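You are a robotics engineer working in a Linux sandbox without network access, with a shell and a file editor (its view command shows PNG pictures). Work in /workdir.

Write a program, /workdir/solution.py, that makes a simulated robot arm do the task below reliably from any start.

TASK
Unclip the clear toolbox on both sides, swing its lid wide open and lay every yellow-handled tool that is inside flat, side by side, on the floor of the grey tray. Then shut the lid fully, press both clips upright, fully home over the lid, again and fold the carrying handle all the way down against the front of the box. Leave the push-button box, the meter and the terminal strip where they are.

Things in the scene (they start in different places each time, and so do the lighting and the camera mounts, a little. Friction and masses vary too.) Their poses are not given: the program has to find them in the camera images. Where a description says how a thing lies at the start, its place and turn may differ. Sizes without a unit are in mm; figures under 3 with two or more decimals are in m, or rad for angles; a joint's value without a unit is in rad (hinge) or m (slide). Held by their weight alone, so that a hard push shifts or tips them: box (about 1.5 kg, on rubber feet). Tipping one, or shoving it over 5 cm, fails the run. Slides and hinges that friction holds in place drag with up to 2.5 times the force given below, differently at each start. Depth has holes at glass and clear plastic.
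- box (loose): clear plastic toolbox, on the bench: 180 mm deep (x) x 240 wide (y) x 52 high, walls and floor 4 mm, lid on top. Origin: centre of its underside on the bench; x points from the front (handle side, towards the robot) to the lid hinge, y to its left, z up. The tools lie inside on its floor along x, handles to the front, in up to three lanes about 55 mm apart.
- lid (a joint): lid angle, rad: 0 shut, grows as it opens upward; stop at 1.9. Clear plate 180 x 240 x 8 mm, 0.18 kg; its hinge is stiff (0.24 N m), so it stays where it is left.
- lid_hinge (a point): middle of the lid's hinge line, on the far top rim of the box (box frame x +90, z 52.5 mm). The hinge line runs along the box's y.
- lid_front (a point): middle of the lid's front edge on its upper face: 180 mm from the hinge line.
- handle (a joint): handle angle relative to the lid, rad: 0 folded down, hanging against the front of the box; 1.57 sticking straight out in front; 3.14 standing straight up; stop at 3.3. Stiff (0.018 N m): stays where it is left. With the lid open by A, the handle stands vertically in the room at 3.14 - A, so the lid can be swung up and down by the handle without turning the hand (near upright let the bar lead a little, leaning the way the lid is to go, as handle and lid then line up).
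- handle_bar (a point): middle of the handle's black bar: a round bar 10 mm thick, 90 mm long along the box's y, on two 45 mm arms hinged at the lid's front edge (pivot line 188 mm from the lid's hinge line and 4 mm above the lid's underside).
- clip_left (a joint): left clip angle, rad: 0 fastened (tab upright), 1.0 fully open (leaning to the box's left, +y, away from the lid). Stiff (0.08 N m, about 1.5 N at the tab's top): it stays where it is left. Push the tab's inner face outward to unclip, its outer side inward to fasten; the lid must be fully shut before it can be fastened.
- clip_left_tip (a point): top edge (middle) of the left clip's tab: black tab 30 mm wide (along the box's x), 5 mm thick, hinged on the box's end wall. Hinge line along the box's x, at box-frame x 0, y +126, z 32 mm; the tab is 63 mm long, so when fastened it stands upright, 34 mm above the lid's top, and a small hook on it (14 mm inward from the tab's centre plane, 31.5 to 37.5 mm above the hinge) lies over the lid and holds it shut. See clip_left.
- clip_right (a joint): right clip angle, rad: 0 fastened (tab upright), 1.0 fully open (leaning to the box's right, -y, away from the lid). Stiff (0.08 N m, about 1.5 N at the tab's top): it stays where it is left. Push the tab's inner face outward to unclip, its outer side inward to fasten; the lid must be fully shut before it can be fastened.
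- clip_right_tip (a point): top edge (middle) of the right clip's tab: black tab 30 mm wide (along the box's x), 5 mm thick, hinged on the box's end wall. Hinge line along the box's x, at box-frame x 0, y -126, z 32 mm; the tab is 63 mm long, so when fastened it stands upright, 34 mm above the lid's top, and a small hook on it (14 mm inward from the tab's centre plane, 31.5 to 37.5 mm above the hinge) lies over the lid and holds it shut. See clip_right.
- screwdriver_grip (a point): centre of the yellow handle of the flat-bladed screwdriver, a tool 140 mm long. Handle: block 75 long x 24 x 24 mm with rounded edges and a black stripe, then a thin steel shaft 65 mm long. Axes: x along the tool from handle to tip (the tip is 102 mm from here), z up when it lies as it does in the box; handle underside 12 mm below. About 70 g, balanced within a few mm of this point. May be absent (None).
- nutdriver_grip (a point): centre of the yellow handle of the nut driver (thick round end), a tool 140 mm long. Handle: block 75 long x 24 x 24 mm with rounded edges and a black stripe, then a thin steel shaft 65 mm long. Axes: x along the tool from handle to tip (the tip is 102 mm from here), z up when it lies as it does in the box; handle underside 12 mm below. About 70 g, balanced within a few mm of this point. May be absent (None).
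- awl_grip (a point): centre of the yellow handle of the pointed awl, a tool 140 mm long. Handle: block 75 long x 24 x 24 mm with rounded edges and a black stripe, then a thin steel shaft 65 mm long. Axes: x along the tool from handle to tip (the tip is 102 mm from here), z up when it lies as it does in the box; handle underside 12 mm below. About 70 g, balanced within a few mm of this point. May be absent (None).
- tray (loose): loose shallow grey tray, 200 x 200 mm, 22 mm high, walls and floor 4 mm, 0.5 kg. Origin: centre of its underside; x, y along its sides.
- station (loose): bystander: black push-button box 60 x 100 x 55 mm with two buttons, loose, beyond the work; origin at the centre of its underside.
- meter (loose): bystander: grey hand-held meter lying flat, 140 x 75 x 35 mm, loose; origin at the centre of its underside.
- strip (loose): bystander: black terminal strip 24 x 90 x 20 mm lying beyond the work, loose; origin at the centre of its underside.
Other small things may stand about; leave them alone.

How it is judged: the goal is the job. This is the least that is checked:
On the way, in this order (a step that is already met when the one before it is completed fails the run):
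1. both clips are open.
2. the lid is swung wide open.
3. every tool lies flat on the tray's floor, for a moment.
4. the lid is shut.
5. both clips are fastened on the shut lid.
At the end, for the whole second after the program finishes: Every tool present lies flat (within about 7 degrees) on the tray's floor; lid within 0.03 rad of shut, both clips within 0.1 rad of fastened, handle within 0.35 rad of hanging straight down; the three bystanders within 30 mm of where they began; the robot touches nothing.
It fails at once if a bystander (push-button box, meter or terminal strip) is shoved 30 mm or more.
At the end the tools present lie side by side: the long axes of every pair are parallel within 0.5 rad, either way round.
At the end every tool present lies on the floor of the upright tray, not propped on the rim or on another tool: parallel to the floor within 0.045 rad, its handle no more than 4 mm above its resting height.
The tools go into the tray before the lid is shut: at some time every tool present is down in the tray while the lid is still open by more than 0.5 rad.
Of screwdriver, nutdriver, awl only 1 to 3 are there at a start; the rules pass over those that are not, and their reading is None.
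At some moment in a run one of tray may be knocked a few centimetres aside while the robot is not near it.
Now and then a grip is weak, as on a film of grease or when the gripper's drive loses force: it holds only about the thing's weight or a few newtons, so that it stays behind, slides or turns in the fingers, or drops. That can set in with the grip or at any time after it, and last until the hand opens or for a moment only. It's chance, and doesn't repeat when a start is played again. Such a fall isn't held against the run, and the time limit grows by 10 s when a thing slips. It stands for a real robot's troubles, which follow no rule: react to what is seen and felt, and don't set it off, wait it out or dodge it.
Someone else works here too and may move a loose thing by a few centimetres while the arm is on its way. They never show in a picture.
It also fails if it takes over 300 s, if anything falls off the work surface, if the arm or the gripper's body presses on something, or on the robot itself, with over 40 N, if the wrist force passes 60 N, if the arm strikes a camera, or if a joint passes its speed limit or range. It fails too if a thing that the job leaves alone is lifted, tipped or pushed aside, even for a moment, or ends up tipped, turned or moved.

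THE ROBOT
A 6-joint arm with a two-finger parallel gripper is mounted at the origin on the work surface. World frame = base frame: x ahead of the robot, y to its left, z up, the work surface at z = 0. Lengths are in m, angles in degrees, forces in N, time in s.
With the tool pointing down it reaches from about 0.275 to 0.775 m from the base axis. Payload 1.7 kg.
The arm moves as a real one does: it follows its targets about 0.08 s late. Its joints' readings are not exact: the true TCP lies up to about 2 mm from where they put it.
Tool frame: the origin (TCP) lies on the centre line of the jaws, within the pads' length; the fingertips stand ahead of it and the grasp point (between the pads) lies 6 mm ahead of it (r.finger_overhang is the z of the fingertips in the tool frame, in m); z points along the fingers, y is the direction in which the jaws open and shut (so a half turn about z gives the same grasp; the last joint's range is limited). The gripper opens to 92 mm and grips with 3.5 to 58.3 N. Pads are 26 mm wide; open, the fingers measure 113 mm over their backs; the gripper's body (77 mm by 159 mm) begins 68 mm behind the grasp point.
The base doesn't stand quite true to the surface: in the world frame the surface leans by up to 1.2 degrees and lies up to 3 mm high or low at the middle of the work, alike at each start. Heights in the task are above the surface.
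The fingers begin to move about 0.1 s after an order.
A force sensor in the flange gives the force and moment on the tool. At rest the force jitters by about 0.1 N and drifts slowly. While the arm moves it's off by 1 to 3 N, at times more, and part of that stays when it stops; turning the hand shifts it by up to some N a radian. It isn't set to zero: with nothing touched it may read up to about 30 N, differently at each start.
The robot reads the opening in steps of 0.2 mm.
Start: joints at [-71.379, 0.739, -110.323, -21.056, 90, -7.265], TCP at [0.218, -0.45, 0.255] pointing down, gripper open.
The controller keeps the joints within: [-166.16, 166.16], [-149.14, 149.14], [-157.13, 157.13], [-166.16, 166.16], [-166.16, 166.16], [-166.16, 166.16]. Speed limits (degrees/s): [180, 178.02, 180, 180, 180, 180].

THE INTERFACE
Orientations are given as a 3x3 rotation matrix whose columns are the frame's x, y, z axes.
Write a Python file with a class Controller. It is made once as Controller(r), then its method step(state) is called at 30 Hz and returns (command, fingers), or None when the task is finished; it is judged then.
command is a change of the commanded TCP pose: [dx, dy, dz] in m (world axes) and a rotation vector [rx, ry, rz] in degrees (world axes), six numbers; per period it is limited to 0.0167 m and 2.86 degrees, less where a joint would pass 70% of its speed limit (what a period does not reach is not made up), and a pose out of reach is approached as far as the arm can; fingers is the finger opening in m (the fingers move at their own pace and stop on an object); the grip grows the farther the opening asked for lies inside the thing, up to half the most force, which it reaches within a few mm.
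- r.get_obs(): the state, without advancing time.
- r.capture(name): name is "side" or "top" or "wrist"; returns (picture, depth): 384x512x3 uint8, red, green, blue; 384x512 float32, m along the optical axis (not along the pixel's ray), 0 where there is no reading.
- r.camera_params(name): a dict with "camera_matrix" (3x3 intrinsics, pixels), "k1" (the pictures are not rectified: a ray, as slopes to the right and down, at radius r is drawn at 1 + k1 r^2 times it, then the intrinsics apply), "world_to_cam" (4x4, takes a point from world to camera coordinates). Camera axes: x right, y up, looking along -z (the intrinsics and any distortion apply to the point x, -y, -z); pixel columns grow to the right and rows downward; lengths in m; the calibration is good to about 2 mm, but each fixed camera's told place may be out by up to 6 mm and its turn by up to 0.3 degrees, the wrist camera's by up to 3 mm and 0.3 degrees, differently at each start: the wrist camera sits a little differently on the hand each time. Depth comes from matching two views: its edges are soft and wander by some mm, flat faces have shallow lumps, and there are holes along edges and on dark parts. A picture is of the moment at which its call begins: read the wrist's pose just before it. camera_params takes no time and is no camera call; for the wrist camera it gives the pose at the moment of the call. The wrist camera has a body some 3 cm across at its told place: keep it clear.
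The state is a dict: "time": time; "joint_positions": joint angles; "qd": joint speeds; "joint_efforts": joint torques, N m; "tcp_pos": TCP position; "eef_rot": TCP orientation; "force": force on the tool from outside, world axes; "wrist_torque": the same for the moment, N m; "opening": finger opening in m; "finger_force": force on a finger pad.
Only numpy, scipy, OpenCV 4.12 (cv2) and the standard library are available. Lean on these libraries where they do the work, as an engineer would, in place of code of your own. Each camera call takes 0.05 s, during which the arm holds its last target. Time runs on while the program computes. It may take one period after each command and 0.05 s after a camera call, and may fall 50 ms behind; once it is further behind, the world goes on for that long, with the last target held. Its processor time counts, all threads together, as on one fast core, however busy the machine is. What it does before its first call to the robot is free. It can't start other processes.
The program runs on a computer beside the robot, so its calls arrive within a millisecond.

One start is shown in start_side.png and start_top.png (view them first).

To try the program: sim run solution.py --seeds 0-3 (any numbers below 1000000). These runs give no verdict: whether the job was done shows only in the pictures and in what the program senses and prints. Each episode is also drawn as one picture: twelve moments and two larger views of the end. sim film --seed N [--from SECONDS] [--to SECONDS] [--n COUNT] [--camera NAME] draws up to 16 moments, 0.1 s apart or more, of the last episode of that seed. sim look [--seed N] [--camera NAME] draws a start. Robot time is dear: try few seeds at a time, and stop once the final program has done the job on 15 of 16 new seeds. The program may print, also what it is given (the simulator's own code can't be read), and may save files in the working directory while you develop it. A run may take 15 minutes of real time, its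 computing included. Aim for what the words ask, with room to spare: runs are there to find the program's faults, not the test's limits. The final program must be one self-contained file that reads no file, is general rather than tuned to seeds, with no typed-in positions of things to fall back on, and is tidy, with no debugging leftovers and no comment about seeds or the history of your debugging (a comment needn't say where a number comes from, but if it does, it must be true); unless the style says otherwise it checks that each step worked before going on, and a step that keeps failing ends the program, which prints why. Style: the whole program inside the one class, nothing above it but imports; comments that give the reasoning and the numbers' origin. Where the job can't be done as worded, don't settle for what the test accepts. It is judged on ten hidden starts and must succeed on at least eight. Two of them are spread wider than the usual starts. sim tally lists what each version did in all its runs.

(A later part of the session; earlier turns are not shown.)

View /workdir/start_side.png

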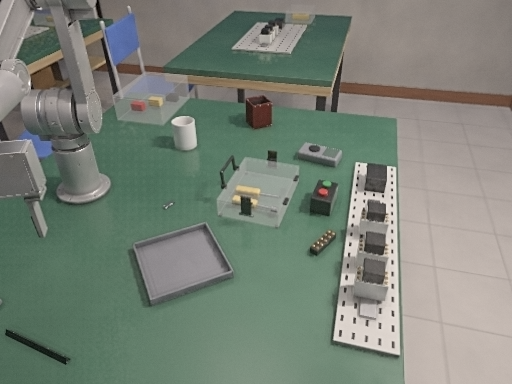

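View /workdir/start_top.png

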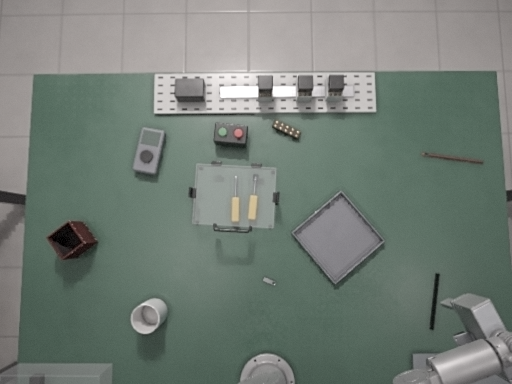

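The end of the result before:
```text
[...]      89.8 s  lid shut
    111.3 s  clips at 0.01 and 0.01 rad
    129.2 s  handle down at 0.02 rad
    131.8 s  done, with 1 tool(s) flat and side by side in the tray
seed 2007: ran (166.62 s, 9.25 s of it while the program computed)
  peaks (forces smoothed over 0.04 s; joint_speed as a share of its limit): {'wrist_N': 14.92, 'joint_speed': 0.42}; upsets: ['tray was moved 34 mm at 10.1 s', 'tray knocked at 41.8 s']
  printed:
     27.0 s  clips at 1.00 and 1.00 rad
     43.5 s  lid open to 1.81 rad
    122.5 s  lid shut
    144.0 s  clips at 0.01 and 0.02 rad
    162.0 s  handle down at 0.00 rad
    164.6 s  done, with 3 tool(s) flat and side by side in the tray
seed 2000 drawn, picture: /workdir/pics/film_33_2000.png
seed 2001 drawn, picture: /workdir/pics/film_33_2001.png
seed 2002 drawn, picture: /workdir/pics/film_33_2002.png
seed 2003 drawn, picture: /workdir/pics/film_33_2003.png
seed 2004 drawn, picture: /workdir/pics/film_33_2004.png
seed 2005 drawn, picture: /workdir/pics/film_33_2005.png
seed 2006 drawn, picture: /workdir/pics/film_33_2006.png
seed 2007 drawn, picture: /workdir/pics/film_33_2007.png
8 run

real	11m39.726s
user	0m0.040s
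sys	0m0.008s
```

```bash
cd /workdir; python3 -c "
import cv2,numpy as np
ims=[cv2.imread(f'pics/film_33_{s}.png')[675:] for s in range(2000,2008)]
cv2.imwrite('dev/m.png',np.vstack([np.hstack(ims[i:i+2]) for i in range(0,8,2)]))"; time sim run solution.py --seeds 2008-2015
```

View /workdir/dev/m.png

```text
seed 2008: ran (151.94 s, 5.69 s of it while the program computed)
  peaks (forces smoothed over 0.04 s; joint_speed as a share of its limit): {'wrist_N': 15.09, 'joint_speed': 0.45}; upsets: ['tray knocked at 49.3 s']
  printed:
     26.8 s  clips at 1.00 and 1.00 rad
     43.4 s  lid open to 1.81 rad
    108.0 s  lid shut
    129.5 s  clips at 0.02 and 0.01 rad
    147.6 s  handle down at 0.00 rad
    150.2 s  done, with 2 tool(s) flat and side by side in the tray
seed 2009: ran (152.18 s, 6.7 s of it while the program computed)
  peaks (forces smoothed over 0.04 s; joint_speed as a share of its limit): {'wrist_N': 14.72, 'joint_speed': 0.44}; upsets: ['tray was moved 31 mm at 1.8 s', 'tray knocked at 45.5 s']
  printed:
     28.2 s  clips at 1.00 and 1.00 rad
     44.7 s  lid open to 1.82 rad
    107.8 s  lid shut
    129.2 s  clips at 0.01 and 0.02 rad
    147.1 s  handle down at 0.02 rad
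    149.9 s  done, with 2 tool(s) flat and side by side in the tray
seed 2010: ran (172.62 s, 9.65 s of it while the program computed)
  peaks (forces smoothed over 0.04 s; joint_speed as a share of its limit): {'wrist_N': 10.99, 'joint_speed': 0.43}; upsets: ['tray knocked at 28.7 s']
  printed:
     28.4 s  clips at 1.00 and 1.00 rad
     45.4 s  lid open to 1.82 rad
    127.5 s  lid shut
    149.1 s  clips at 0.01 and 0.02 rad
    167.2 s  handle down at 0.02 rad
    169.6 s  done, with 3 tool(s) flat and side by side in the tray
seed 2011: ran (148.38 s, 5.73 s of it while the program computed)
  peaks (forces smoothed over 0.04 s; joint_speed as a share of its limit): {'wrist_N': 12.98, 'joint_speed': 0.48}; upsets: ['tray knocked at 42.7 s', 'tray was moved 30 mm at 54.0 s']
  printed:
     27.2 s  clips at 0.99 and 1.00 rad
     43.6 s  lid open to 1.82 rad
    104.4 s  lid shut
    125.9 s  clips at 0.02 and 0.02 rad
    144.0 s  handle down at 0.00 rad
    146.2 s  done, with 2 tool(s) flat and side by side in the tray
seed 2012: ran (150.4 s, 6.02 s of it while the program computed)
  peaks (forces smoothed over 0.04 s; joint_speed as a share of its limit): {'wrist_N': 13.73, 'joint_speed': 0.47}; upsets: ['tray knocked at 65.2 s']
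  printed:
     28.0 s  clips at 1.00 and 1.00 rad
     44.4 s  lid open to 1.81 rad
    106.5 s  lid shut
    128.0 s  clips at 0.02 and 0.02 rad
    145.8 s  handle down at 0.00 rad
    148.1 s  done, with 2 tool(s) flat and side by side in the tray
seed 2013: ran (173.42 s, 8.65 s of it while the program computed)
  peaks (forces smoothed over 0.04 s; joint_speed as a share of its limit): {'wrist_N': 14.18, 'joint_speed': 0.43}; upsets: ['tray knocked at 33.8 s', 'tray was moved 24 mm at 55.0 s']
  printed:
     26.4 s  clips at 1.00 and 1.00 rad
     43.6 s  lid open to 1.81 rad
    128.2 s  lid shut
    150.2 s  clips at 0.01 and 0.01 rad
    168.2 s  handle down at 0.00 rad
    171.1 s  done, with 3 tool(s) flat and side by side in the tray
seed 2014: ran (132.75 s, 3.62 s of it while the program computed)
  peaks (forces smoothed over 0.04 s; joint_speed as a share of its limit): {'wrist_N': 12.72, 'joint_speed': 0.42}; upsets: ['tray knocked at 13.8 s', 'tray was moved 28 mm at 55.9 s']
  printed:
     28.1 s  clips at 1.00 and 1.00 rad
     45.2 s  lid open to 1.81 rad
     88.1 s  lid shut
    109.7 s  clips at 0.02 and 0.02 rad
    127.8 s  handle down at 0.00 rad
    131.1 s  done, with 1 tool(s) flat and side by side in the tray
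seed 2015: ran (131.37 s, 3.74 s of it while the program computed)
  peaks (forces smoothed over 0.04 s; joint_speed as a share of its limit): {'wrist_N': 13.83, 'joint_speed': 0.46}; upsets: ['tray was moved 31 mm at 55.4 s']
  printed:
     27.0 s  clips at 1.00 and 1.00 rad
     43.6 s  lid open to 1.81 rad
     87.4 s  lid shut
    108.9 s  clips at 0.02 and 0.02 rad
    126.9 s  handle down at 0.02 rad
    129.7 s  done, with 1 tool(s) flat and side by side in the tray
seed 2008 drawn, picture: /workdir/pics/film_41_2008.png
seed 2009 drawn, picture: /workdir/pics/film_41_2009.png
seed 2010 drawn, picture: /workdir/pics/film_41_2010.png
seed 2011 drawn, picture: /workdir/pics/film_41_2011.png
seed 2012 drawn, picture: /workdir/pics/film_41_2012.png
seed 2013 drawn, picture: /workdir/pics/film_41_2013.png
seed 2014 drawn, picture: /workdir/pics/film_41_2014.png
seed 2015 drawn, picture: /workdir/pics/film_41_2015.png
8 run

real	11m10.510s
user	0m0.047s
sys	0m0.026s
```

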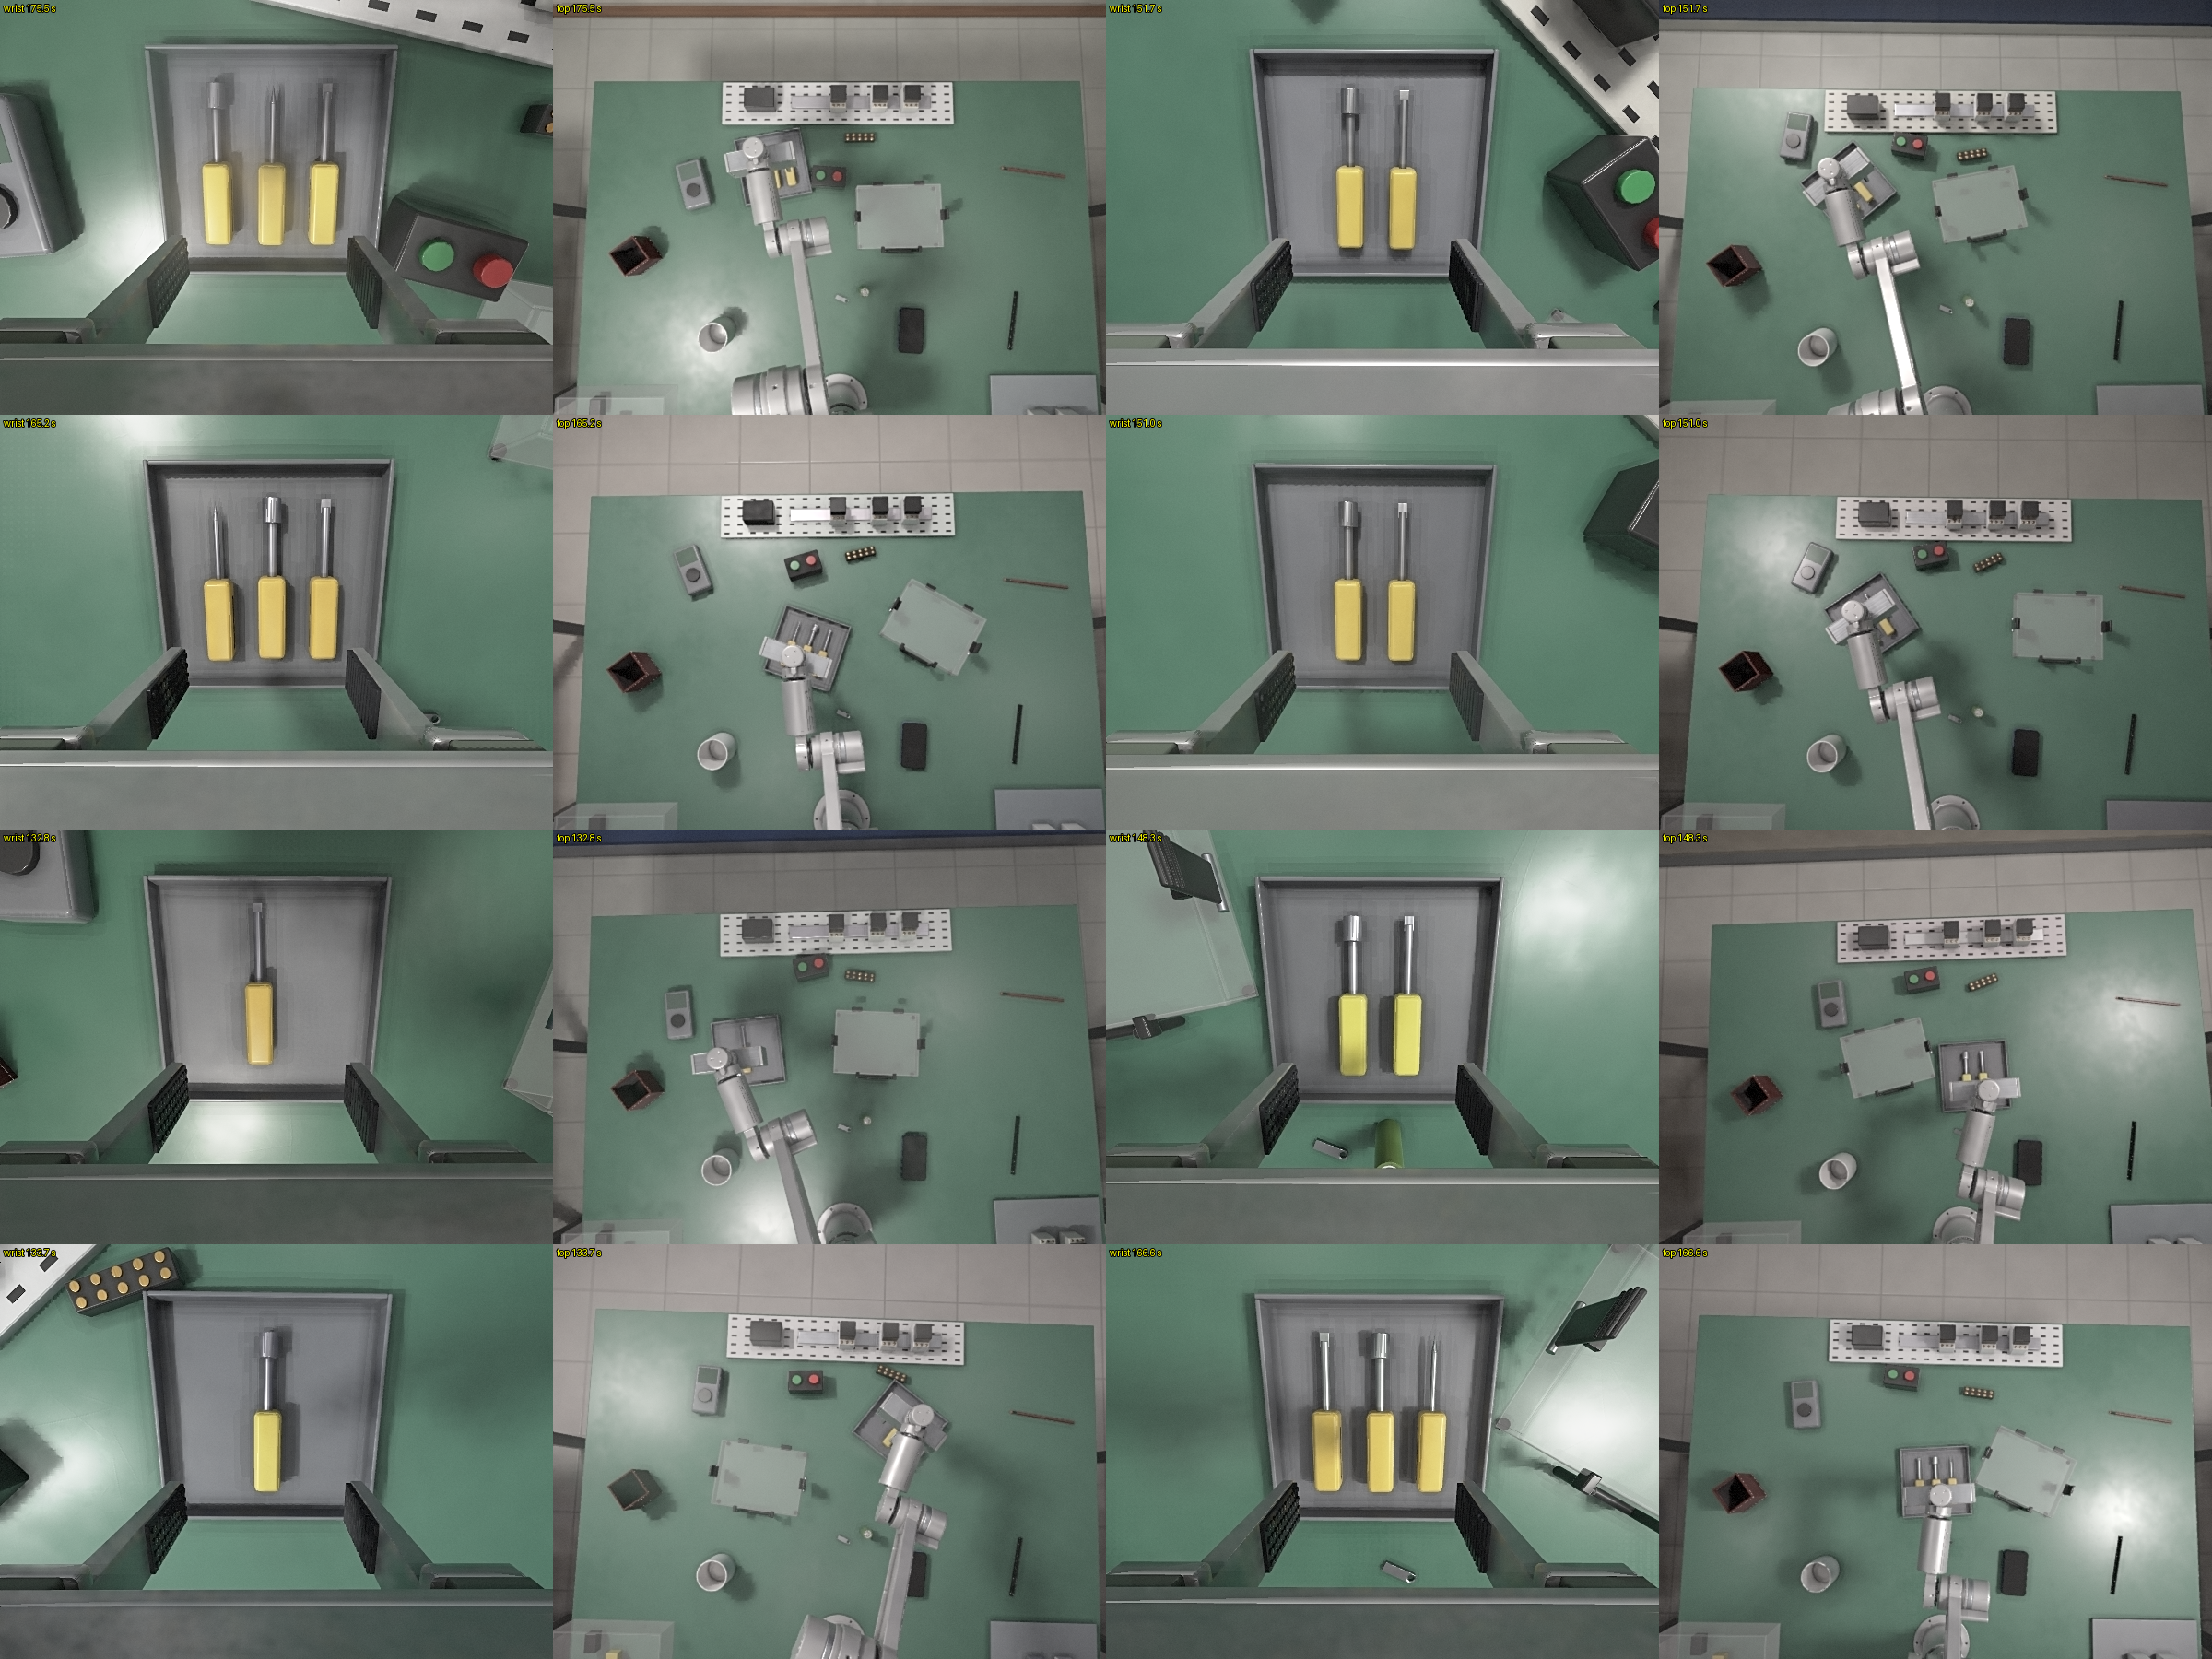

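```bash
cd /workdir; for s in $(seq 2000 2015); do sim look --seed $s --camera top; done > dev/looks.txt; python3 -c "
import cv2,numpy as np,glob
f=[l.split()[-1] for l in open('dev/looks.txt')]
ims=[cv2.imread(f'pics/film_41_{s}.png')[675:] for s in range(2008,2016)]
cv2.imwrite('dev/m.png',np.vstack([np.hstack(ims[i:i+2]) for i in range(0,8,2)]))
o=[]
for p,s in zip(f,range(2000,2016)):
    a=cv2.resize(cv2.imread(p,0),(600,450),interpolation=cv2.INTER_CUBIC);b=cv2.imread(glob.glob(f'pics/film_*_{s}.png')[0],0)[675:,600:]
    o.append(np.dstack([b,b,a])[70:410,40:540])
cv2.imwrite('dev/m1.png',np.vstack([np.hstack(o[i:i+4]) for i in range(0,16,4)]))
"; sim tally; md5sum solution.py
```

View /workdir/dev/m.png

View /workdir/dev/m1.png

```text
version 1, dev/cap0.py: 8 runs, on seeds 0-7; peak wrist force 0 N, highest fall 0 mm, largest shift of a thing to be left alone 0 mm
version 2, dev/cap1.py: 1 runs, on seeds 2; peak wrist force 2 N, highest fall 0 mm, largest shift of a thing to be left alone 0 mm
version 3, dev/dbg.py: 1 runs, on seeds 2; peak wrist force 16 N, highest fall 0 mm, largest shift of a thing to be left alone 0 mm
version 4, dev/dbg.py: 1 runs, on seeds 2; peak wrist force 26 N, highest fall 0 mm, largest shift of a thing to be left alone 0 mm
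version 5, dev/dbg.py: 3 runs, on seeds 2-4; peak wrist force 22 N, highest fall 0 mm, largest shift of a thing to be left alone 0 mm
version 6, dev/dbg_inj.py: 3 runs, on seeds 101,123,130; peak wrist force 17 N, highest fall 80 mm, largest shift of a thing to be left alone 22 mm
version 7, dev/dbg_near.py: 1 runs, on seeds 101; peak wrist force 1 N, highest fall 0 mm, largest shift of a thing to be left alone 0 mm
version 8, dev/dbg.py: 4 runs, on seeds 103-104,116,121; peak wrist force 20 N, highest fall 6 mm, largest shift of a thing to be left alone 9 mm
version 9, dev/dbg.py: 3 runs, on seeds 103,116,123; peak wrist force 14 N, highest fall 0 mm, largest shift of a thing to be left alone 22 mm
version 10, solution.py as it stands: 16 runs, on seeds 2000-2015; peak wrist force 20 N, highest fall 0 mm, largest shift of a thing to be left alone 26 mm
51b6853d2b9a6daf11e7b5965fd74b25  solution.py
```

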